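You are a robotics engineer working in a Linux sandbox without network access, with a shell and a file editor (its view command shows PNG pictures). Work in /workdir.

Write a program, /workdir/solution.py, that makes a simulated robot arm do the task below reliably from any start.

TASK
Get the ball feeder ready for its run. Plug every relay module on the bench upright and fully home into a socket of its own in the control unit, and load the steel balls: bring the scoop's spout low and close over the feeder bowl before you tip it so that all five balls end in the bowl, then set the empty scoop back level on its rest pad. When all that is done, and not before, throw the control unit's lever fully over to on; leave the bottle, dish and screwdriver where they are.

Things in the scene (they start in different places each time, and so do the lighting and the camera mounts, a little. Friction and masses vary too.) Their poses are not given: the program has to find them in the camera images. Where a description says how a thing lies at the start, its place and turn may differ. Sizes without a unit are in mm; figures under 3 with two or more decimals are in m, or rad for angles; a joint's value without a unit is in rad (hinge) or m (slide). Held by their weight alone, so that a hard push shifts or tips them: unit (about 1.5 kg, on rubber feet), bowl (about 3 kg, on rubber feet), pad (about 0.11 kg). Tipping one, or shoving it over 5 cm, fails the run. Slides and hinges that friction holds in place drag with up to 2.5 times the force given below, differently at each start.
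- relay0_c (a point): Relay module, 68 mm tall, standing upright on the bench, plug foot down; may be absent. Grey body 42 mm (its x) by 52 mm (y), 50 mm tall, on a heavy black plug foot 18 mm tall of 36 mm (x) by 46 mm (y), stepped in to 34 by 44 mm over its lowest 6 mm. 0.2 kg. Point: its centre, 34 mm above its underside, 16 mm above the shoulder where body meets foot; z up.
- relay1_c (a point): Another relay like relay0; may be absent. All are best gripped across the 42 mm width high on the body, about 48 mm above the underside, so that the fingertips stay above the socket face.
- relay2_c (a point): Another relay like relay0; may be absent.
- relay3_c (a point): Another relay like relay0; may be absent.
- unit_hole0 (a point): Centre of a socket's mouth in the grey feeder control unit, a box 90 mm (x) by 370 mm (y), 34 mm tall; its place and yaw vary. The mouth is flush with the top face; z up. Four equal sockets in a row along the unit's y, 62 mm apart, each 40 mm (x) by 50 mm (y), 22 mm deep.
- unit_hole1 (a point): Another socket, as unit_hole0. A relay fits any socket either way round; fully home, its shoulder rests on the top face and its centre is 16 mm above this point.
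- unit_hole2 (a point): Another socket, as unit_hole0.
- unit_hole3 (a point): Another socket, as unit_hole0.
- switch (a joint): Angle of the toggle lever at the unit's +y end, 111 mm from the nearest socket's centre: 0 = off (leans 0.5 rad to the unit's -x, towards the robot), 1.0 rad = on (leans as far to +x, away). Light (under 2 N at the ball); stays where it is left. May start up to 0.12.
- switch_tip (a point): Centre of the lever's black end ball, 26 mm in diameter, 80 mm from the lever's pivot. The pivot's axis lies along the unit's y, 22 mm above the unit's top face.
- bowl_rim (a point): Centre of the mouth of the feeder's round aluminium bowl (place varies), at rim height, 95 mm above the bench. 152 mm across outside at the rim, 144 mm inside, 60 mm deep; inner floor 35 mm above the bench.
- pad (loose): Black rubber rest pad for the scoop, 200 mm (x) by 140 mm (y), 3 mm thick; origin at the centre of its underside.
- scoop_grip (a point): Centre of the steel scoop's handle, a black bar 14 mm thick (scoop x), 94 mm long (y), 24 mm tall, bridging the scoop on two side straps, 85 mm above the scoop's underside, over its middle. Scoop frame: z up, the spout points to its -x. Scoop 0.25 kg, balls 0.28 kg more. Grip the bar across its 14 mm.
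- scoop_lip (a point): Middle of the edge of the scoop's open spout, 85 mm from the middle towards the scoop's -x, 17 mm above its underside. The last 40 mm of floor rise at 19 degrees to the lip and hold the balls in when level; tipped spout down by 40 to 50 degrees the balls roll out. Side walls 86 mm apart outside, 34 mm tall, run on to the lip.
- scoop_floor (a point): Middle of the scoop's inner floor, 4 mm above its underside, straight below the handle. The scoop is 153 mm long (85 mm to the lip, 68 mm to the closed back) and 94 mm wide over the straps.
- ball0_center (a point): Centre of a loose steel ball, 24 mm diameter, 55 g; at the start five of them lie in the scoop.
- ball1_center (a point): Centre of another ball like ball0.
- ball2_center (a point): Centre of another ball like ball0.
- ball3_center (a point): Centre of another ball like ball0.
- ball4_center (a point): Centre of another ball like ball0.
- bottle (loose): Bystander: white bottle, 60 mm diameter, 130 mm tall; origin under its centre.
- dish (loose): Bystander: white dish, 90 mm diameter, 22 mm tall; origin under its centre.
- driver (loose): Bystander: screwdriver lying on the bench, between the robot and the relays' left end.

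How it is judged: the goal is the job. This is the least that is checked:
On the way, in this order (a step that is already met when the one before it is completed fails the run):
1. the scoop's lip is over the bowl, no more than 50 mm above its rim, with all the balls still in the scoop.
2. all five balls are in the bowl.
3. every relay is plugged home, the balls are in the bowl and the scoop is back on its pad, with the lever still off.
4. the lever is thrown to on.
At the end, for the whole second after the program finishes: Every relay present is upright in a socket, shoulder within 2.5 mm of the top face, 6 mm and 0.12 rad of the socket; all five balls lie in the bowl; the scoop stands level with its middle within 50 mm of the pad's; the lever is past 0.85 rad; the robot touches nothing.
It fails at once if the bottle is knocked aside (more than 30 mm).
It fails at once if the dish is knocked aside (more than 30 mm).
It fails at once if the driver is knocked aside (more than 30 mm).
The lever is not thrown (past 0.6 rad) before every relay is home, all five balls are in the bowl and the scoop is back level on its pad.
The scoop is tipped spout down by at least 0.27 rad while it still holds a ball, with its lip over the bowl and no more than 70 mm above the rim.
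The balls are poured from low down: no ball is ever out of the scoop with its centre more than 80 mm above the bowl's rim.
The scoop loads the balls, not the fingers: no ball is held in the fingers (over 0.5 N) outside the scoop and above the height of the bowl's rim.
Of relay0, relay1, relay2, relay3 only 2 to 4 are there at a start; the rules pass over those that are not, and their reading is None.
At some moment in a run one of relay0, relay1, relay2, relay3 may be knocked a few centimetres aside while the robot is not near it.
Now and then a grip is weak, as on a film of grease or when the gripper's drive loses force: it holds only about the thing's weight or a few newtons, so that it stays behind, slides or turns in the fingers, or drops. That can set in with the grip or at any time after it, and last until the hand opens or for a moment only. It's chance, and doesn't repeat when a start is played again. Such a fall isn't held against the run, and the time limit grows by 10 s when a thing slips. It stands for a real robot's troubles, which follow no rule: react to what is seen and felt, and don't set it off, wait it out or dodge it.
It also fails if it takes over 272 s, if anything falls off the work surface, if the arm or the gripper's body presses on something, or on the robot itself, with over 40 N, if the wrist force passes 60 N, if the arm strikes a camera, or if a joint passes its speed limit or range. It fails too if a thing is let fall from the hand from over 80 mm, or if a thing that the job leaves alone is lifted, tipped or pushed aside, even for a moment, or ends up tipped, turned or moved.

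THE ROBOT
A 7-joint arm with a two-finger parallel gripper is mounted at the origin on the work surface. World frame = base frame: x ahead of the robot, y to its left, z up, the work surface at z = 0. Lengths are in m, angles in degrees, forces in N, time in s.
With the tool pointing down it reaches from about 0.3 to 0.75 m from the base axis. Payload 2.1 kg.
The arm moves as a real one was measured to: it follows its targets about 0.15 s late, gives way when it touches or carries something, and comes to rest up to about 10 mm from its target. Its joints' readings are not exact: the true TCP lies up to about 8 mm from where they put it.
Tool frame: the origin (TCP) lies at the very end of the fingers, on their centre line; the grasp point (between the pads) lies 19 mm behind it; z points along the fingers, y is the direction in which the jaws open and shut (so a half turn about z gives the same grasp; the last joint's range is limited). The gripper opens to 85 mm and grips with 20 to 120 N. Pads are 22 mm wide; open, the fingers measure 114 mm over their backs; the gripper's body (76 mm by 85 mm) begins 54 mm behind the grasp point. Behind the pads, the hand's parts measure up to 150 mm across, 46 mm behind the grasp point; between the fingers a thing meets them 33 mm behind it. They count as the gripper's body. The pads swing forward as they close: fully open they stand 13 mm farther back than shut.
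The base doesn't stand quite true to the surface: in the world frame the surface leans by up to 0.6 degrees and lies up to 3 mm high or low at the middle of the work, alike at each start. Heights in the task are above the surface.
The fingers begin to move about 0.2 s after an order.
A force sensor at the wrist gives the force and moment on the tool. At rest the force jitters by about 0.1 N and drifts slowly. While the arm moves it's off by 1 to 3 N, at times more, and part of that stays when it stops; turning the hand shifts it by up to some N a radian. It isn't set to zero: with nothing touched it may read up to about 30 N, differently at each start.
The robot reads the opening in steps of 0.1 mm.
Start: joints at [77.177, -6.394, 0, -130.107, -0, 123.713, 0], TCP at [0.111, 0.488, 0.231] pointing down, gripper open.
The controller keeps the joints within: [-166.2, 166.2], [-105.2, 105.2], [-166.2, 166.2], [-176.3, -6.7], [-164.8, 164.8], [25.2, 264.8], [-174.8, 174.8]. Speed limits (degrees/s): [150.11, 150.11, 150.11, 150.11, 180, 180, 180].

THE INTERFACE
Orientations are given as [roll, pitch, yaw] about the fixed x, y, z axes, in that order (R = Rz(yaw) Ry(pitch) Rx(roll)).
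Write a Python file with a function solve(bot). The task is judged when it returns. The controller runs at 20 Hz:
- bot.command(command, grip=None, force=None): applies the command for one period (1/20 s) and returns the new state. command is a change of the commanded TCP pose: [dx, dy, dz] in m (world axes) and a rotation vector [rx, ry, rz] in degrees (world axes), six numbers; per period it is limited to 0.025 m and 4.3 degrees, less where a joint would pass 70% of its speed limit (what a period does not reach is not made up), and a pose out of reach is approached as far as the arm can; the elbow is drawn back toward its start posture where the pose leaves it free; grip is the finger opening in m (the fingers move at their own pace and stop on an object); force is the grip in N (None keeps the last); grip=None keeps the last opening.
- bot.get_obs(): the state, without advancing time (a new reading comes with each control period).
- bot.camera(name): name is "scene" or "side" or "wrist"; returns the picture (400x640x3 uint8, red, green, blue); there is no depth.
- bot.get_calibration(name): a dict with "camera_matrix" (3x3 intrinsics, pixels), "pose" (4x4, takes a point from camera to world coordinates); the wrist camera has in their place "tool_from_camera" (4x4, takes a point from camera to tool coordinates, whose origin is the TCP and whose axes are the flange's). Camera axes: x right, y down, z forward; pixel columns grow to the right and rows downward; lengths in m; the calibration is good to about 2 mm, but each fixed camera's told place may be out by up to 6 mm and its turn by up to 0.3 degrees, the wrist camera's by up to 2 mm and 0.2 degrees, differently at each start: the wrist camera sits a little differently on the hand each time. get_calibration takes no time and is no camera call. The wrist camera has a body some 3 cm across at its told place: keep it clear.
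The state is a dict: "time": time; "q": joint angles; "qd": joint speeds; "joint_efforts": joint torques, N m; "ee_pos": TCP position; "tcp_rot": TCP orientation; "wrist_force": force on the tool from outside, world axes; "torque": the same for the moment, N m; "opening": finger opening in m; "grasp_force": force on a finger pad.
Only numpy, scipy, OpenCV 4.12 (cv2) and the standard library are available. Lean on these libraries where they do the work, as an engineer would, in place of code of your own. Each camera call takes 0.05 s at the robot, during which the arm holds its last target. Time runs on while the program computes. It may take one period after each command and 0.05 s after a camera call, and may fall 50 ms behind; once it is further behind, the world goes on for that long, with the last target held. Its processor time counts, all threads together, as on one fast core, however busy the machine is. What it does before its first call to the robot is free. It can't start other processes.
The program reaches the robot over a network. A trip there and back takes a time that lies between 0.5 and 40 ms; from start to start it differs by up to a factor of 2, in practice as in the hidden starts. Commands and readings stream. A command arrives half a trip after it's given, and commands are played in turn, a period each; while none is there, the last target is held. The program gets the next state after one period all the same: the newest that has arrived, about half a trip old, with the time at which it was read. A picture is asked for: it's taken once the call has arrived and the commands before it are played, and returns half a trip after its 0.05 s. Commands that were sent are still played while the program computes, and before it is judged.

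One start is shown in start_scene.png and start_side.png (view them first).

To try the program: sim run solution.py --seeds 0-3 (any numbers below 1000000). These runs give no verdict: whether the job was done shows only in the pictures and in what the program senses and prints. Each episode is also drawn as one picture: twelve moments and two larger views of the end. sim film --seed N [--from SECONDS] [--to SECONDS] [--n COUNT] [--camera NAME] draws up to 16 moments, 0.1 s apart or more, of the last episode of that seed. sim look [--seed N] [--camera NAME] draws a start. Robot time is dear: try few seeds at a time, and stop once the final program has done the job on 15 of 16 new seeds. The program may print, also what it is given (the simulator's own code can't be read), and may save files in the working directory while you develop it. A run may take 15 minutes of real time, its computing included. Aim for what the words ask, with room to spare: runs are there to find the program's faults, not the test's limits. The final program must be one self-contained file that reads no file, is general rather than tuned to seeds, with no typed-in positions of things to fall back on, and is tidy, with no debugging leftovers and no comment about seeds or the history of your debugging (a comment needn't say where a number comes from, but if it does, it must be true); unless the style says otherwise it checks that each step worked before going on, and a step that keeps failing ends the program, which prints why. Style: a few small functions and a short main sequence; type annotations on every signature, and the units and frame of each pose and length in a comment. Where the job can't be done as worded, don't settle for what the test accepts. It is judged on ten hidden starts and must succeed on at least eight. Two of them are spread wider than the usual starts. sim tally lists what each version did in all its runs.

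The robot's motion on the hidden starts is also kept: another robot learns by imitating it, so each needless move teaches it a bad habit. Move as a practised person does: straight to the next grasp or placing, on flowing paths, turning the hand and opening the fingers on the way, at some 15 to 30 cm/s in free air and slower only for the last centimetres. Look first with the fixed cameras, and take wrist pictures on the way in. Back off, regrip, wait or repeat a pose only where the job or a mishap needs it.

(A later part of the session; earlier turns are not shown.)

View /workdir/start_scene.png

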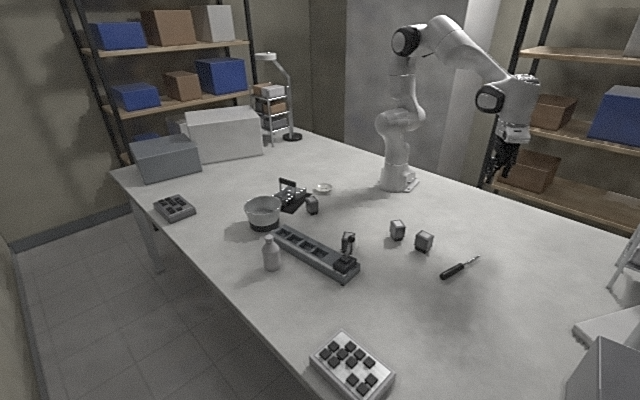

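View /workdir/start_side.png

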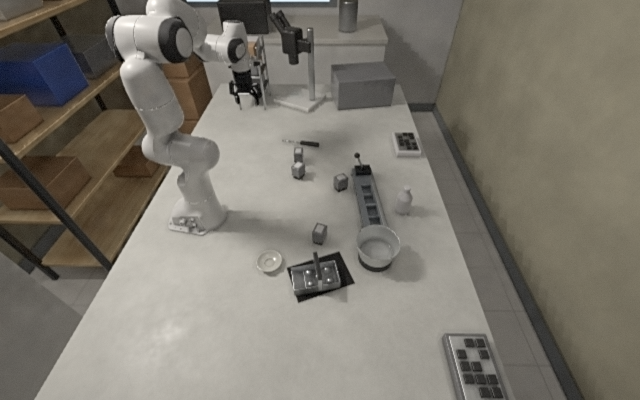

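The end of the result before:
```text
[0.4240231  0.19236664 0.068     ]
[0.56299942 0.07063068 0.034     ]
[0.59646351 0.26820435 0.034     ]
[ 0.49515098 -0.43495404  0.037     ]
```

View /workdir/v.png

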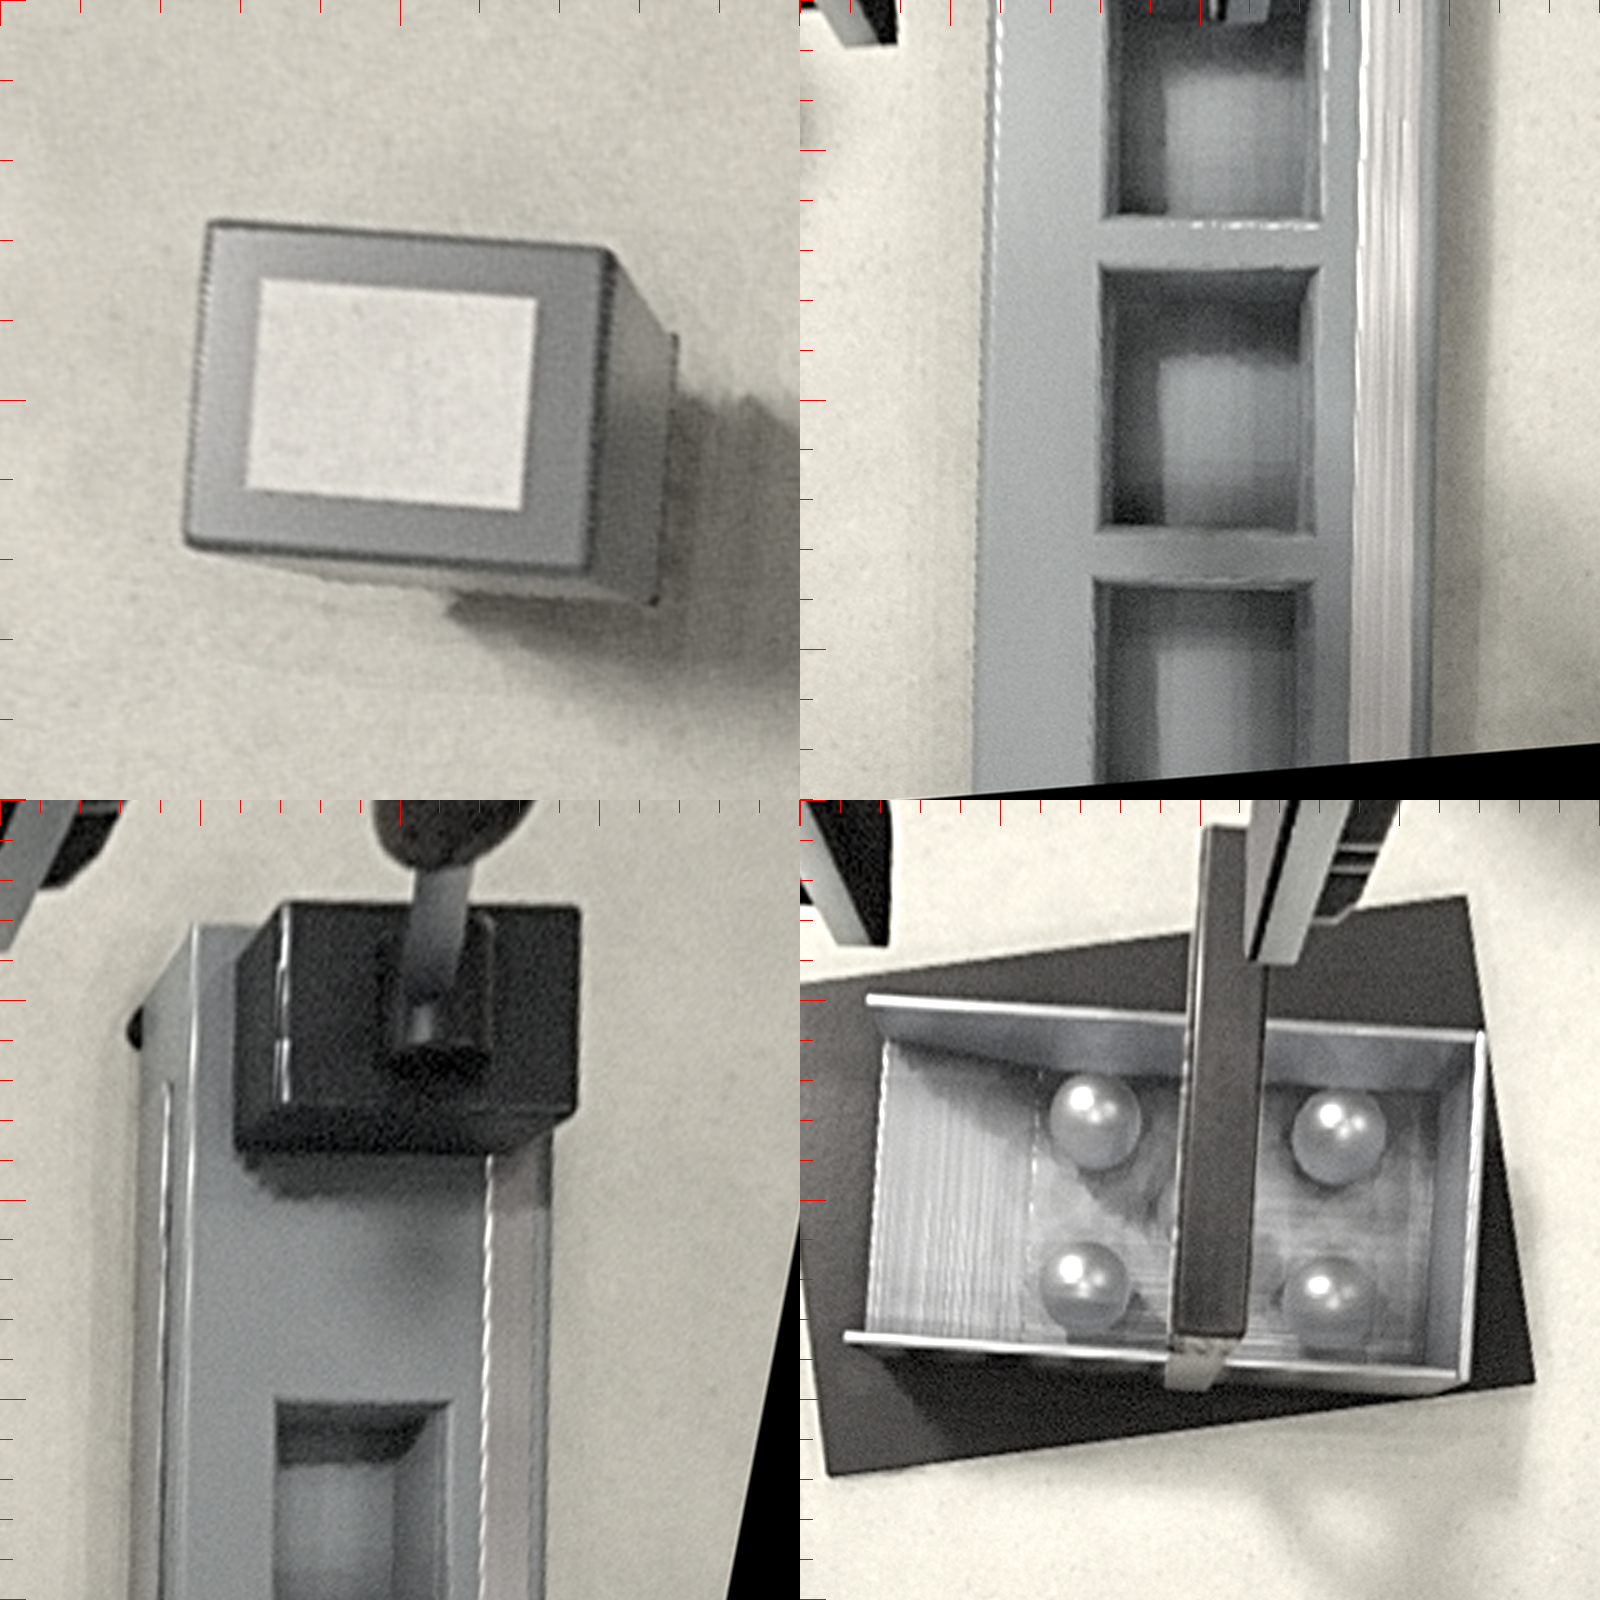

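```bash
cd /workdir; cat > vis.py <<'E'
from __future__ import annotations
from dataclasses import dataclass
import cv2, numpy as np
from numpy.lib.stride_tricks import sliding_window_view
from scipy.spatial.transform import Rotation
cv2.setNumThreads(1)
Array=np.ndarray

def pose(position, yaw=0.0):
    T=np.eye(4); T[:3,:3]=Rotation.from_euler('z',yaw).as_matrix(); T[:3,3]=position; return T
def apply(T,p): return np.asarray(p)@T[:3,:3].T+T[:3,3]
def yaw_of(T): return float(np.arctan2(T[1,0],T[0,0]))

def line(a,b,z,sign,step):
    a,b=np.array(a,float),np.array(b,float); L=np.linalg.norm(b-a); n=max(2,round(L/step))
    s=(np.arange(n)+.5)/n; xy=a+np.outer(s,b-a)
    return np.c_[xy/1e3,np.full((n,3),[z/1e3,np.arctan2(b[1]-a[1],b[0]-a[0])+np.pi/2,sign])]
def rectangle(w,l,z,sign,step,y=0.):
    c=[(-w/2,y-l/2),(w/2,y-l/2),(w/2,y+l/2),(-w/2,y+l/2)]
    return np.vstack([line(c[i-1],c[i],z,sign,step) for i in range(4)])
def circle(r,z,sign,n):
    a=np.arange(n)*2*np.pi/n
    return np.c_[r/1e3*np.cos(a),r/1e3*np.sin(a),np.full(n,z/1e3),a+np.pi,np.full(n,sign)]

SY=np.array([46,-16,-78,-140.])
RELAY=np.vstack([rectangle(26,34,68,1,4),rectangle(42,52,68,-1,12)])
UNIT=np.vstack([rectangle(42,52,34,-1,12,y) for y in SY]+[rectangle(90,370,34,0,16)])
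BOWL=np.vstack([circle(75,95,0,48)])
PAD=rectangle(200,140,3,-1,10)
SCOOP=np.vstack([rectangle(14,94,97,0,6),line((-85,41.5),(68,41.5),34,0,8),line((-85,-41.5),(68,-41.5),34,0,8),line((66.5,-42),(66.5,42),34,0,8),line((-85,-40),(-85,40),17,0,8)])

@dataclass
class View:
    image: Array; K: Array; pose: Array; clear: Array|None=None
    def project(self,p):
        q=apply(np.linalg.inv(self.pose),p)@self.K.T
        return q[...,:2]/np.maximum(q[...,2:],1e-3)
def make_view(rgb,K,T):
    return View(np.log(cv2.GaussianBlur(cv2.cvtColor(rgb,cv2.COLOR_RGB2GRAY).astype(np.float32),(0,0),0.7)+15),K,T)

def plan_view(view,corner,shape,z,cell,img=None):
    grid=np.array([[0,cell,corner[0]],[cell,0,corner[1]],[0,0,z],[0,0,1]])
    H=view.K@np.linalg.inv(view.pose)[:3]@grid
    return cv2.warpPerspective(view.image if img is None else img,H,shape[::-1],flags=cv2.INTER_LINEAR|cv2.WARP_INVERSE_MAP,borderMode=cv2.BORDER_REPLICATE)
NB=24
def match(view,model,corner,shape,cell,yaws,soft=0.08):
    m=int(np.hypot(*model[:,:2].T).max()/cell)+2
    big=(shape[0]+2*m,shape[1]+2*m)
    score=np.zeros((len(yaws),*shape),np.float32)
    for z in np.unique(model[:,2]):
        plan=cv2.GaussianBlur(plan_view(view,np.asarray(corner)-m*cell,big,z,cell),(0,0),0.6)
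        gx,gy=np.gradient(plan); n=np.hypot(gx,gy)+soft; gx/=n; gy/=n
        wx,wy=sliding_window_view(gx,shape),sliding_window_view(gy,shape)
        e=model[model[:,2]==z]; cache={}
        for k,yaw in enumerate(yaws):
            ij=np.rint(apply(pose([0,0,0],yaw),e[:,:3])[:,:2]/cell).astype(int)+m
            b=np.rint((e[:,3]+yaw+np.pi*(e[:,4]<0))/(2*np.pi)*NB).astype(int)%NB
            for (i,j),bb,s in zip(ij.tolist(),b.tolist(),(e[:,4]!=0).tolist()):
                if (bb,s) not in cache:
                    a=bb*2*np.pi/NB; g=gx*np.float32(np.cos(a))+gy*np.float32(np.sin(a))
                    cache[bb,s]=g if s else np.abs(g)
                score[k]+=cache[bb,s][i:i+shape[0],j:j+shape[1]]
    return score/len(model)
def draw(img,view,model,T,col,sc=1):
    for u in view.project(apply(T,model[:,:3])): cv2.circle(img,(int((u[0]+.5)*sc),int((u[1]+.5)*sc)),1,col,-1)
E
cat > t1.py <<'E'
from vis import *
import pickle,glob,time
from scipy.ndimage import maximum_filter
np.set_printoptions(precision=3,suppress=True,linewidth=200)
C=np.array([0.2,-0.64]); cell=.004; S=(160,300)
tiles=[]
for f in sorted(glob.glob('data/s_*.pkl')):
    d=pickle.load(open(f,'rb')); V=[make_view(d[n][0],d[n][1]['camera_matrix'],d[n][1]['pose']) for n in ('side','scene')]
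    im=cv2.resize(d['side'][0],None,fx=2,fy=2); print(f)
    for name,M,yaws,n in [('unit',UNIT,np.radians(np.arange(-30,31,2.5)),2),('bowl',BOWL,[0],2),('pad',PAD,np.radians(np.arange(-90,90,5)),2),('relay',RELAY,np.radians(np.arange(0,180,15)),6)]:
        t=time.process_time()
        sc=[match(v,M,C,S,cell,yaws) for v in V]
        tot=sc[0]+maximum_filter(sc[1],(1,5,5)); t=time.process_time()-t
        out=[]
        for q in range(n):
            k,i,j=np.unravel_index(tot.argmax(),tot.shape); p=C+cell*np.array([i,j])
            out.append('%.2f(%.2f) %.3f %.3f %d'%(tot[k,i,j]/2,sc[0][k,i,j],*p,np.degrees(yaws[k])))
            if q==0 or (name=='relay' and tot[k,i,j]>.8): draw(im,V[0],M,pose([*p,0],yaws[k]),(255,0,0),2)
            tot[:,max(i-10,0):i+11,max(j-10,0):j+11]=-1
        print('  ',name,'%.2fs'%t,' | '.join(out))
    tiles.append(im[220:640,440:940])
cv2.imwrite('v.png',np.vstack([np.hstack(tiles[i:i+4]) for i in range(0,12,4)])[...,::-1])
E
python3 t1.py
```

View /workdir/v.png

```text
data/s_1799219860177363074.pkl
   unit 0.57s 0.51(0.52) 0.564 0.144 -5 | 0.44(0.45) 0.560 0.084 -5
   bowl 0.03s 0.39(0.38) 0.628 -0.236 0 | 0.30(0.55) 0.484 -0.460 0
   pad 0.45s 0.53(0.77) 0.484 -0.416 -10 | 0.33(0.23) 0.568 0.240 85
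   relay 0.10s 0.34(0.26) 0.420 0.184 45 | 0.30(0.40) 0.480 -0.480 150 | 0.28(0.26) 0.500 -0.084 105 | 0.28(0.29) 0.328 0.360 14 | 0.24(0.29) 0.468 -0.432 150 | 0.22(0.10) 0.544 -0.388 135
data/s_1799219909427978636.pkl
   unit 0.41s 0.43(0.35) 0.540 0.120 7 | 0.34(0.27) 0.532 0.184 7
   bowl 0.04s 0.48(0.49) 0.428 -0.144 0 | 0.34(0.33) 0.528 -0.044 0
   pad 0.33s 0.55(0.73) 0.396 -0.364 -14 | 0.32(0.38) 0.440 -0.340 75
   relay 0.08s 0.27(0.30) 0.384 -0.312 165 | 0.24(0.23) 0.420 0.092 135 | 0.22(0.25) 0.356 -0.392 150 | 0.21(0.18) 0.524 0.280 90 | 0.21(0.25) 0.404 -0.364 165 | 0.20(0.17) 0.480 0.280 119
data/s_1799219913546528954.pkl
   unit 0.23s 0.48(0.50) 0.680 0.084 2 | 0.38(0.45) 0.684 0.020 2
   bowl 0.02s 0.44(0.48) 0.432 -0.116 0 | 0.36(0.21) 0.564 -0.160 0
   pad 0.17s 0.57(0.74) 0.440 -0.296 -14 | 0.35(0.29) 0.464 -0.340 80
   relay 0.07s 0.30(0.21) 0.440 0.104 45 | 0.28(0.14) 0.452 0.344 14 | 0.26(0.18) 0.416 0.240 150 | 0.26(0.25) 0.552 0.140 75 | 0.25(0.23) 0.452 -0.304 45 | 0.22(0.23) 0.660 0.200 14
data/s_1799219914343883498.pkl
   unit 0.29s 0.49(0.49) 0.472 0.232 -5 | 0.40(0.45) 0.464 0.172 -2
   bowl 0.03s 0.48(0.59) 0.636 -0.148 0 | 0.37(0.44) 0.608 -0.196 0
   pad 0.25s 0.55(0.75) 0.508 -0.352 10 | 0.27(0.34) 0.464 -0.328 -75
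   relay 0.08s 0.28(0.25) 0.520 -0.088 45 | 0.26(0.34) 0.516 -0.400 135 | 0.26(0.18) 0.356 0.236 135 | 0.24(0.23) 0.504 -0.356 45 | 0.23(0.16) 0.564 -0.100 150 | 0.23(0.15) 0.500 -0.008 105
data/s_1799219915010939159.pkl
   unit 0.33s 0.47(0.42) 0.604 0.048 -5 | 0.37(0.34) 0.600 -0.012 -5
   bowl 0.03s 0.43(0.38) 0.436 -0.208 0 | 0.33(0.29) 0.536 -0.104 0
   pad 0.20s 0.60(0.69) 0.588 -0.336 -10 | 0.26(0.19) 0.616 -0.380 80
   relay 0.05s 0.37(0.35) 0.460 0.000 45 | 0.31(0.28) 0.428 0.220 135 | 0.27(0.25) 0.336 0.332 45 | 0.21(0.18) 0.568 -0.296 59 | 0.21(0.26) 0.604 -0.344 150 | 0.20(0.31) 0.824 -0.504 0
data/s_1799219921436316129.pkl
   unit 0.24s 0.52(0.49) 0.648 0.128 -2 | 0.41(0.45) 0.644 0.068 0
   bowl 0.02s 0.50(0.57) 0.424 -0.128 0 | 0.36(0.20) 0.680 0.216 0
   pad 0.18s 0.64(0.64) 0.504 -0.316 14 | 0.35(0.21) 0.644 0.224 -90
   relay 0.06s 0.36(0.31) 0.444 0.192 105 | 0.32(0.24) 0.544 0.048 135 | 0.29(0.33) 0.532 -0.316 135 | 0.28(0.21) 0.484 0.112 105 | 0.27(0.24) 0.320 0.328 45 | 0.27(0.40) 0.488 -0.320 14
data/s_1799219926149797689.pkl
   unit 0.26s 0.52(0.49) 0.524 0.168 0 | 0.44(0.43) 0.524 0.108 0
   bowl 0.02s 0.42(0.34) 0.636 -0.084 0 | 0.30(0.37) 0.632 -0.140 0
   pad 0.19s 0.65(0.70) 0.536 -0.400 14 | 0.33(0.31) 0.584 -0.388 14
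   relay 0.09s 0.35(0.34) 0.452 -0.080 135 | 0.27(0.32) 0.520 -0.404 45 | 0.26(0.28) 0.348 0.324 14 | 0.25(0.04) 0.728 0.036 45 | 0.23(0.29) 0.532 -0.348 29 | 0.21(0.33) 0.528 0.288 75
data/s_1799219927856376987.pkl
   unit 0.39s 0.46(0.31) 0.680 0.092 5 | 0.35(0.21) 0.676 0.156 5
   bowl 0.04s 0.46(0.34) 0.516 -0.228 0 | 0.31(0.44) 0.492 -0.484 0
   pad 0.31s 0.49(0.70) 0.464 -0.440 -29 | 0.37(0.38) 0.472 -0.484 59
   relay 0.11s 0.26(0.29) 0.476 -0.440 150 | 0.22(0.01) 0.700 0.272 0 | 0.22(0.11) 0.520 -0.408 150 | 0.21(0.24) 0.440 -0.492 150 | 0.21(0.28) 0.424 0.096 105 | 0.19(0.32) 0.836 -0.508 45
data/s_1799219928325562551.pkl
   unit 0.39s 0.42(0.43) 0.612 0.084 -2 | 0.33(0.37) 0.608 0.020 -2
   bowl 0.03s 0.44(0.49) 0.404 -0.184 0 | 0.29(0.25) 0.472 -0.060 0
   pad 0.30s 0.61(0.69) 0.600 -0.324 -14 | 0.30(0.22) 0.556 -0.344 75
   relay 0.10s 0.35(0.25) 0.388 0.200 45 | 0.34(0.34) 0.432 0.044 75 | 0.31(0.24) 0.336 0.308 75 | 0.21(0.18) 0.592 -0.276 165 | 0.20(0.36) 0.536 -0.316 75 | 0.20(0.23) 0.588 -0.376 75
data/s_1799219932838883046.pkl
   unit 0.41s 0.48(0.41) 0.620 0.168 5 | 0.38(0.32) 0.616 0.228 5
   bowl 0.03s 0.45(0.50) 0.544 -0.140 0 | 0.35(0.30) 0.644 -0.024 0
   pad 0.35s 0.47(0.61) 0.472 -0.296 0 | 0.30(0.18) 0.600 0.256 -85
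   relay 0.10s 0.33(0.27) 0.452 0.072 45 | 0.27(0.23) 0.468 -0.012 45 | 0.23(0.18) 0.464 -0.292 45 | 0.21(0.21) 0.508 -0.248 135 | 0.19(0.12) 0.612 0.340 90 | 0.19(0.19) 0.560 -0.216 105
data/s_1799219937260087150.pkl
   unit 0.42s 0.43(0.35) 0.636 0.104 -2 | 0.35(0.31) 0.632 0.040 -2
   bowl 0.04s 0.38(0.37) 0.608 -0.168 0 | 0.29(0.23) 0.664 0.172 0
   pad 0.31s 0.47(0.63) 0.428 -0.348 0 | 0.29(0.20) 0.656 0.192 80
   relay 0.10s 0.28(0.27) 0.472 0.020 165 | 0.27(0.20) 0.440 0.172 45 | 0.19(0.10) 0.708 0.044 165 | 0.18(0.28) 0.828 -0.492 0 | 0.18(0.09) 0.460 -0.344 150 | 0.18(0.12) 0.572 -0.276 59
data/s_1799219937691767115.pkl
   unit 0.45s 0.47(0.37) 0.636 0.048 -5 | 0.39(0.31) 0.632 -0.016 -5
   bowl 0.03s 0.50(0.42) 0.488 -0.216 0 | 0.32(0.25) 0.648 0.104 0
   pad 0.30s 0.53(0.69) 0.452 -0.456 -29 | 0.36(0.32) 0.464 -0.500 55
   relay 0.09s 0.35(0.34) 0.512 0.036 135 | 0.28(0.28) 0.384 0.360 14 | 0.26(0.17) 0.512 -0.428 135 | 0.25(0.08) 0.696 0.208 165 | 0.24(0.29) 0.464 -0.476 150 | 0.21(0.17) 0.456 -0.396 59
```

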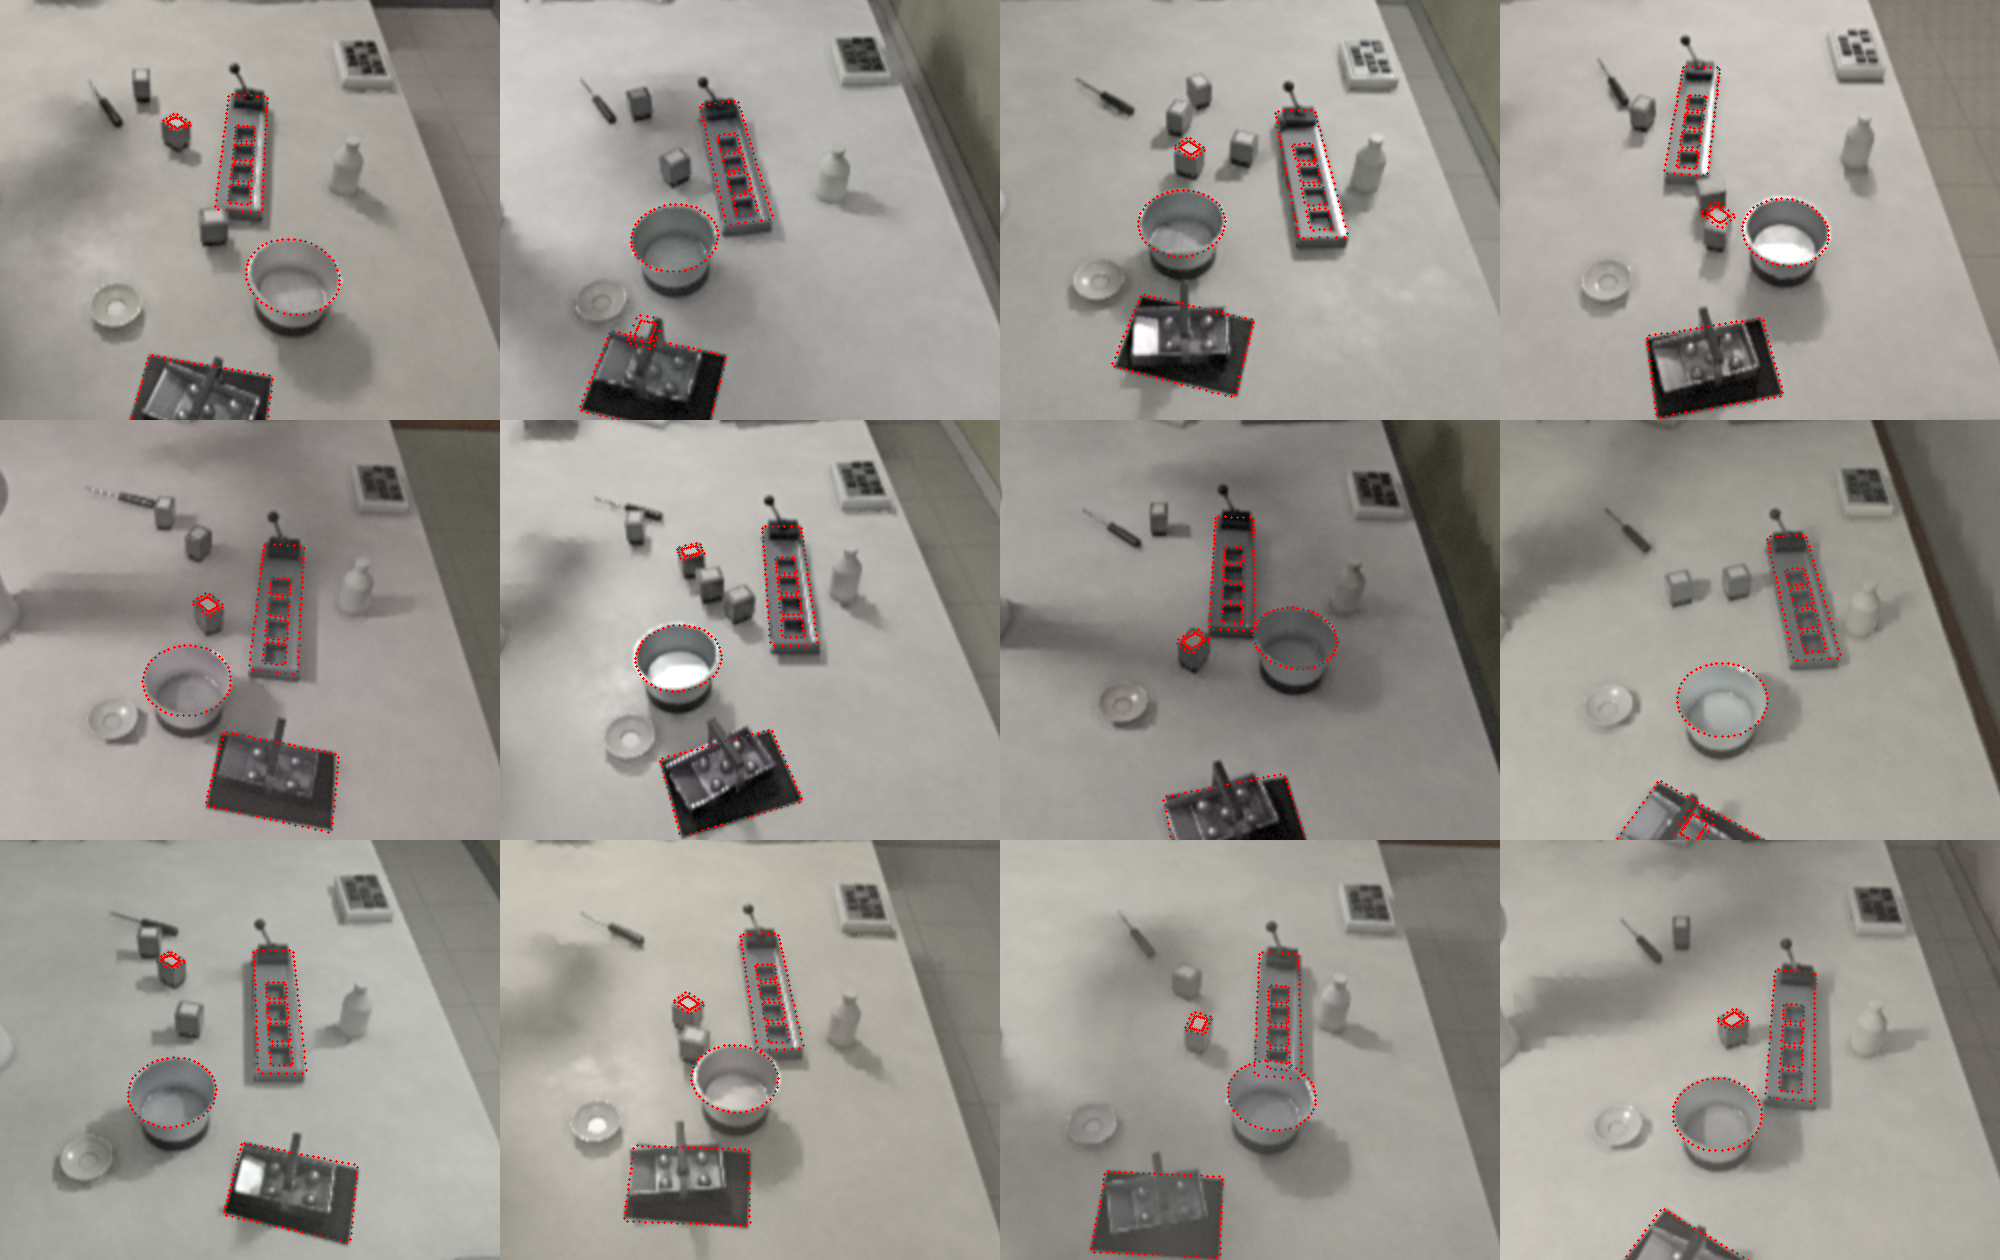

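```bash
cd /workdir; cat >> vis.py <<'E'

def box(w,l,z0,z1):
    return np.array([(x*w/2,y*l/2,z) for x in (-1,1) for y in (-1,1) for z in (z0,z1)])/1e3
FOOT,BODY,TOP,LABEL=box(36,46,0,18),box(42,52,18,68),box(42,52,68,68),box(26,34,68,68)
def relay_sprite(eye,T,centre,half,cell):
    """log brightness"""
    up=4; n=2*half+1
    img=np.zeros((n*up,n*up),np.float32)
    top_seen=(eye-apply(T,[0,0,.068]))@T[:3,2]>0
    parts=[(FOOT,-1.3),(BODY,-0.65),(TOP,-0.45),(LABEL,0.05)] if top_seen else [(BODY,-.65)]
    if (eye-apply(T,[0,0,.018]))@T[:3,2]<0: parts=[(BODY,-.65),(FOOT,-1.3)]
    elif not top_seen: parts=[(FOOT,-1.3),(BODY,-.65)]
    for pts,shade in parts:
        p=apply(T,pts); p=eye+(p-eye)*((centre[2]-eye[2])/(p[:,2]-eye[2]))[:,None]
        ij=((p-centre)[:,1::-1]/cell+half+.5)*up-.5
        cv2.fillConvexPoly(img,cv2.convexHull(np.rint(ij).astype(np.int32)),shade)
    return cv2.GaussianBlur(cv2.resize(img,(n,n),interpolation=cv2.INTER_AREA),(0,0),0.9)
def match_relay(view,corner,shape,cell,poses):
    half=int(.1/cell); centre=np.r_[corner+cell*np.array(shape)/2,.034]
    plan=plan_view(view,corner-half*cell,(shape[0]+2*half,shape[1]+2*half),.034,cell)
    plan-=plan.mean()
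    sp=np.array([relay_sprite(view.pose[:3,3],pose([*centre[:2],0])@T,centre,half,cell) for T in poses])
    mask=cv2.dilate((sp.min(0)<-.1).astype(np.float32),np.ones((3,3)))
    cc=lambda a,b: cv2.matchTemplate(a,b,cv2.TM_CCORR)
    n=mask.sum(); var=cc(plan**2,mask)-cc(plan,mask)**2/n+n*.08**2
    out=[]
    for s in sp:
        s=(s-(s*mask).sum()/n)*mask; out.append(cc(plan,s/np.linalg.norm(s))/np.sqrt(var))
    return np.array(out)
E
cat > t2.py <<'E'
from vis import *
import pickle,glob,time
from scipy.ndimage import maximum_filter
C=np.array([0.2,-0.64]); cell=.004; S=(160,320)
tiles=[]; yaws=np.radians(np.arange(0,180,15)); P=[pose([0,0,0],y) for y in yaws]
for f in sorted(glob.glob('data/s_*.pkl')):
    d=pickle.load(open(f,'rb')); V=[make_view(d[n][0],d[n][1]['camera_matrix'],d[n][1]['pose']) for n in ('side','scene')]
    im=cv2.resize(d['side'][0],None,fx=4,fy=4,interpolation=cv2.INTER_CUBIC)
    t=time.process_time()
    sc=[np.block([[match_relay(v,C+cell*np.array([i,j]),(40,40),cell,P) for j in range(0,S[1],40)] for i in range(0,S[0],40)]) for v in V]
    s1=maximum_filter(sc[1],(1,5,5)); tot=sc[0]+s1; t=time.process_time()-t
    out=[]
    for q in range(6):
        k,i,j=np.unravel_index(tot.argmax(),tot.shape); p=C+cell*np.array([i,j]); s=tot[k,i,j]/2
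        c=p-.012; fy=np.radians(np.arange(0,180,7.5)); f2=[match_relay(v,c,(12,12),.002,[pose([0,0,0],y) for y in fy]).max((1,2)) for v in V]
        out.append('%.2f(%.2f) %.3f %.3f %d [%d %d %d %.2f %.2f]'%(s,sc[0][k,i,j],*p,np.degrees(yaws[k]),7.5*f2[0].argmax(),7.5*f2[1].argmax(),7.5*(f2[0]+f2[1]).argmax(),f2[0].max(),f2[1].max()))
        if s>.6: draw(im,V[0],RELAY[-14:],pose([*p,0],yaws[k]),(255,0,0),4)
        tot[:,max(i-10,0):i+11,max(j-10,0):j+11]=-1
    print('%.2fs'%t,'\n     '.join(out))
    tiles.append(im[520:1060,1000:1500])
cv2.imwrite('v.png',np.vstack([np.hstack(tiles[i:i+4]) for i in range(0,12,4)])[...,::-1])
E
python3 t2.py
```

View /workdir/v.png

```text
6.04s 0.83(0.86) 0.416 0.188 29 [37 37 37 0.82 0.80]
     0.77(0.73) 0.500 -0.084 105 [90 97 90 0.73 0.78]
     0.73(0.85) 0.324 0.364 14 [7 22 7 0.86 0.58]
     0.60(0.63) 0.260 0.276 14 [15 172 7 0.62 0.56]
     0.55(0.56) 0.416 -0.352 105 [97 82 97 0.55 0.55]
     0.54(0.68) 0.416 -0.448 90 [90 60 90 0.62 0.43]
5.68s 0.85(0.86) 0.420 0.092 119 [112 127 127 0.82 0.86]
     0.77(0.86) 0.332 0.308 105 [97 120 112 0.83 0.72]
     0.61(0.62) 0.484 -0.332 0 [0 172 0 0.64 0.58]
     0.60(0.63) 0.516 0.280 59 [52 75 67 0.62 0.59]
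     0.56(0.52) 0.472 -0.376 0 [172 0 172 0.54 0.56]
     0.54(0.66) 0.256 0.304 29 [22 37 22 0.62 0.44]
5.49s 0.85(0.83) 0.440 0.100 75 [75 60 75 0.80 0.86]
     0.83(0.77) 0.408 0.240 165 [0 157 157 0.75 0.88]
     0.83(0.82) 0.456 0.344 29 [15 30 22 0.84 0.85]
     0.78(0.86) 0.552 0.140 75 [75 60 75 0.81 0.68]
     0.59(0.55) 0.676 0.240 59 [52 82 82 0.60 0.61]
     0.58(0.57) 0.520 -0.276 29 [52 90 37 0.55 0.57]
5.87s 0.80(0.78) 0.360 0.236 165 [165 157 165 0.76 0.80]
     0.72(0.64) 0.512 -0.100 0 [7 157 172 0.64 0.84]
     0.70(0.63) 0.504 -0.008 105 [112 105 112 0.59 0.83]
     0.58(0.52) 0.476 0.392 59 [60 67 60 0.56 0.61]
     0.58(0.68) 0.292 0.332 14 [7 30 7 0.62 0.52]
     0.57(0.69) 0.448 -0.412 105 [105 135 112 0.69 0.45]
6.03s 0.84(0.81) 0.428 0.228 150 [157 142 142 0.77 0.85]
     0.83(0.81) 0.464 0.004 29 [30 45 30 0.80 0.84]
     0.75(0.71) 0.332 0.340 29 [22 7 15 0.69 0.81]
     0.62(0.62) 0.672 -0.304 165 [157 172 165 0.61 0.55]
     0.55(0.67) 0.620 0.232 59 [52 0 67 0.61 0.45]
     0.55(0.47) 0.656 -0.348 0 [172 0 172 0.47 0.58]
5.95s 0.80(0.74) 0.444 0.196 105 [172 112 105 0.75 0.84]
     0.77(0.72) 0.544 0.056 119 [112 120 120 0.73 0.79]
     0.76(0.72) 0.488 0.112 90 [90 105 97 0.74 0.81]
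     0.75(0.71) 0.308 0.316 14 [7 7 7 0.67 0.81]
     0.55(0.66) 0.648 0.172 0 [172 172 172 0.66 0.43]
     0.52(0.68) 0.444 -0.376 29 [30 105 30 0.69 0.34]
6.18s 0.84(0.82) 0.452 -0.076 150 [157 142 150 0.81 0.85]
     0.74(0.83) 0.344 0.336 14 [7 135 7 0.84 0.70]
     0.55(0.66) 0.516 0.212 14 [0 7 0 0.73 0.55]
     0.53(0.67) 0.476 -0.460 119 [112 45 112 0.61 0.37]
     0.53(0.47) 0.588 -0.340 105 [172 105 105 0.55 0.62]
     0.51(0.65) 0.452 -0.368 105 [97 142 97 0.62 0.46]
6.21s 0.83(0.78) 0.428 0.100 119 [112 120 112 0.78 0.84]
     0.72(0.82) 0.548 0.120 105 [105 150 112 0.80 0.66]
     0.61(0.55) 0.556 -0.428 75 [165 82 67 0.52 0.65]
     0.57(0.66) 0.668 0.268 45 [105 37 37 0.61 0.49]
     0.52(0.57) 0.296 0.308 14 [7 52 7 0.52 0.47]
     0.48(0.62) 0.376 -0.440 14 [15 142 67 0.59 0.39]
5.94s 0.86(0.84) 0.424 0.044 90 [82 67 82 0.80 0.85]
     0.81(0.73) 0.388 0.208 45 [75 45 45 0.69 0.87]
     0.73(0.63) 0.328 0.304 90 [7 90 90 0.63 0.85]
     0.63(0.62) 0.692 -0.312 150 [157 75 157 0.60 0.65]
     0.55(0.71) 0.520 -0.352 75 [75 52 60 0.69 0.45]
     0.52(0.54) 0.552 -0.252 75 [82 75 82 0.56 0.49]
5.61s 0.78(0.72) 0.448 0.080 75 [120 60 67 0.67 0.84]
     0.70(0.59) 0.468 -0.016 90 [7 67 7 0.59 0.82]
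     0.59(0.60) 0.608 0.328 59 [120 82 67 0.59 0.59]
     0.57(0.53) 0.560 -0.264 165 [172 150 172 0.59 0.58]
     0.54(0.64) 0.412 -0.344 75 [105 15 105 0.64 0.38]
     0.54(0.62) 0.616 0.204 0 [0 0 0 0.59 0.48]
5.79s 0.81(0.75) 0.472 0.024 165 [165 157 165 0.73 0.85]
     0.79(0.72) 0.440 0.176 59 [60 52 52 0.69 0.85]
     0.57(0.59) 0.364 -0.300 90 [105 97 105 0.55 0.55]
     0.54(0.61) 0.328 0.324 45 [30 165 30 0.56 0.47]
     0.52(0.52) 0.636 0.132 0 [172 7 172 0.62 0.52]
     0.50(0.59) 0.368 -0.396 90 [90 45 82 0.54 0.44]
5.30s 0.83(0.82) 0.516 0.040 119 [112 127 120 0.79 0.85]
     0.76(0.81) 0.384 0.364 14 [7 15 7 0.82 0.69]
     0.59(0.51) 0.544 -0.452 59 [165 60 150 0.50 0.65]
     0.54(0.63) 0.656 0.228 59 [112 165 67 0.59 0.45]
     0.53(0.55) 0.496 -0.532 150 [142 157 142 0.52 0.50]
     0.50(0.60) 0.412 -0.364 14 [7 7 7 0.60 0.45]
```

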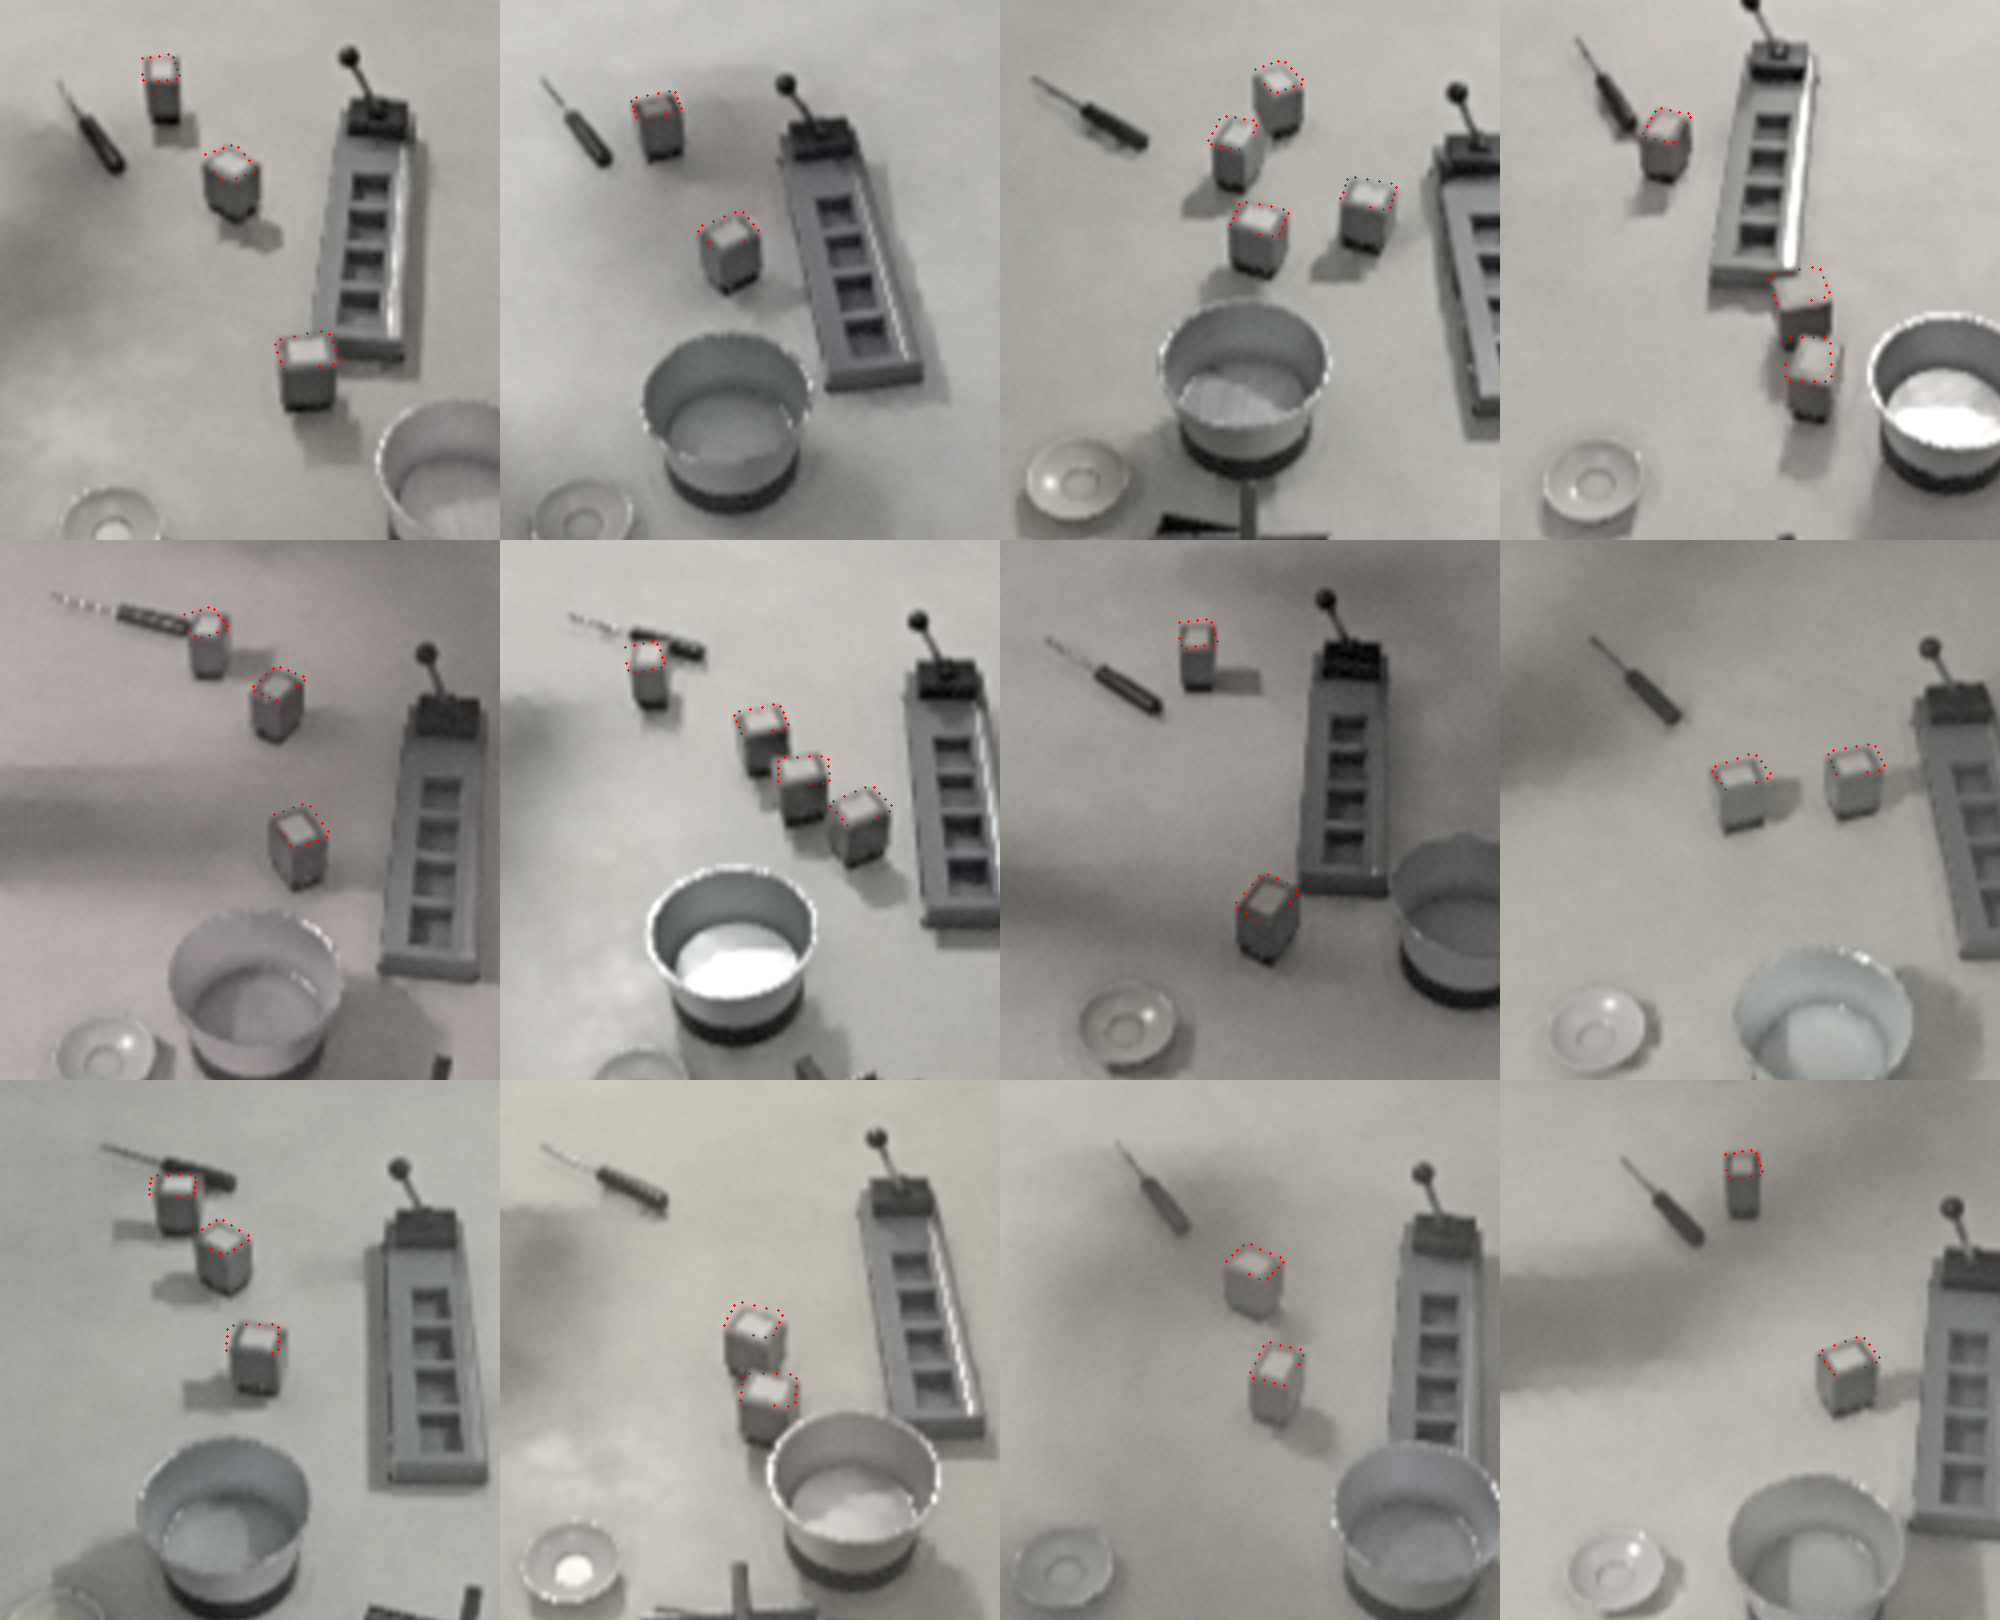

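```bash
cd /workdir; cat > ik.py <<'E'
import numpy as np
from scipy.spatial.transform import Rotation as Rot
np.set_printoptions(precision=0,suppress=True,linewidth=200)
A=[0,0,0,.0825,-.0825,0,.088];D=[.333,0,.316,0,.384,0,0];AL=np.radians([0,-90,90,90,-90,90,90])
def fk(q,L=0):
    T=np.eye(4);Z=[];O=[]
    for a,d,al,t in zip(A,D,AL,q):
        c,s,ca,sa=np.cos(t),np.sin(t),np.cos(al),np.sin(al)
        T=T@np.array([[c,-s,0,a],[s*ca,c*ca,-sa,-d*sa],[s*sa,c*sa,ca,d*ca],[0,0,0,1]]);Z.append(T[:3,2]);O.append(T[:3,3])
    p=T[:3,3]+L*T[:3,2];Z=np.array(Z)
    return p,T[:3,:3],np.vstack([np.cross(Z,p-np.array(O)).T,Z.T])
q0=np.radians([77.177,-6.394,0,-130.107,0,123.713,0]); L=fk(q0)[0][2]-.231; print(L)
def go(q,p,R):
    for i in range(150):
        a,B,J=fk(q,L); e=np.r_[p-a,Rot.from_matrix(R@B.T).as_rotvec()]; e*=min(1,.08/max(np.linalg.norm(e),1e-9))
        Ji=J.T@np.linalg.inv(J@J.T+1e-4*np.eye(6)); n=np.zeros(7); n[2]=-q[2]
        q=q+Ji@e+.1*(np.eye(7)-Ji@J)@n
    return q,np.linalg.norm(e)
for b in [(.38,-.12),(.43,-.21),(.54,-.14),(.65,-.26),(.69,-.28)]:
  for turn in (-45,-70):
   for side in (1,-1):
    be=np.degrees(np.arctan2(b[1],b[0])); sy=be+turn; out=[]
    q=q0.copy(); q[0]=np.radians(be); q[6]=np.radians(be-(sy+90*side))
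    for tip in (0,25,48):
        S=Rot.from_euler('ZY',[sy,-tip],degrees=True); lip=np.r_[b,.125]+Rot.from_euler('z',sy,degrees=True).apply([.02,0,0])
        p=lip+S.apply([.085,0,.05]); R=(S*Rot.from_euler('xyz',[180,0,90*side],degrees=True)).as_matrix()
        q,e=go(q,p,R); out.append(str(np.degrees(q))+('!' if e>1e-3 else ''))
    print(b,turn,side,out[0],out[2])
E
python3 ik.py
```

```text
0.2807150379000518
(0.38, -0.12) -45 1 [ -26.   -5.   -0. -138.   -0.  133.  -54.] [  -7.  -30.    0. -165.  -74.  140.   24.]
(0.38, -0.12) -45 -1 [ -26.   -5.   -0. -138.   -0.  133.  126.] [  -7.  -30.    0. -165.  -74.  140.  204.]
(0.38, -0.12) -70 1 [ -30.  -11.   -0. -144.   -0.  133.  -33.] [   2.  -20.    0. -154.  -57.  118.   36.]
(0.38, -0.12) -70 -1 [ -30.  -11.   -0. -144.   -0.  133.  147.] [   2.  -20.    0. -154.  -57.  118.  216.]
(0.43, -0.21) -45 1 [ -34.    7.   -0. -122.    0.  130.  -53.] [ -18.  -15.    0. -151.  -77.  142.   26.]
(0.43, -0.21) -45 -1 [ -34.    7.   -0. -122.    0.  130.  127.] [ -18.  -15.    0. -151.  -77.  142.  206.]
(0.43, -0.21) -70 1 [ -37.    2.   -0. -129.    0.  131.  -31.] [ -10.   -7.    0. -141.  -59.  121.   34.]
(0.43, -0.21) -70 -1 [ -37.    2.   -0. -129.    0.  131.  149.] [ -10.   -7.    0. -141.  -59.  121.  214.]
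(0.54, -0.14) -45 1 [ -21.   20.   -0. -104.    0.  124.  -52.] [  -8.   -2.    0. -137.  -77.  143.   23.]
(0.54, -0.14) -45 -1 [ -21.   20.   -0. -104.    0.  124.  128.] [  -8.   -2.    0. -137.  -77.  143.  203.]
(0.54, -0.14) -70 1 [ -24.   14.   -0. -113.    0.  127.  -29.] [  -1.    5.    0. -127.  -59.  121.   31.]
(0.54, -0.14) -70 -1 [ -24.   14.   -0. -113.    0.  127.  151.] [  -1.    5.    0. -127.  -59.  121.  211.]
(0.65, -0.26) -45 1 [-27.  51.  -0. -53.   0. 104. -50.] [ -16.   19.   -0. -110.  -69.  142.   13.]
(0.65, -0.26) -45 -1 [-27.  51.  -0. -53.   0. 104. 130.] [ -16.   19.   -0. -110.  -69.  142.  193.]
(0.65, -0.26) -70 1 [-29.  40.  -0. -71.   0. 112. -28.] [-11.  27.  -0. -96. -56. 118.  21.]
(0.65, -0.26) -70 -1 [-29.  40.  -0. -71.   0. 112. 152.] [-11.  27.  -0. -96. -56. 118. 201.]
(0.69, -0.28) -45 1 [-27.  53.  -0. -51.   0. 104. -50.]! [ -17.   26.   -0. -100.  -66.  141.    9.]
(0.69, -0.28) -45 -1 [-27.  77.  -0.  -6.   0.  83. 130.]! [-12. 115.  -0.  51. -38.  95. 138.]
(0.69, -0.28) -70 1 [-29.  55.  -0. -46.   0. 101. -27.] [-12.  35.  -0. -84. -54. 116.  17.]
(0.69, -0.28) -70 -1 [-29.  55.  -0. -46.   0. 101. 153.] [-12.  35.  -0. -84. -54. 116. 197.]
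```

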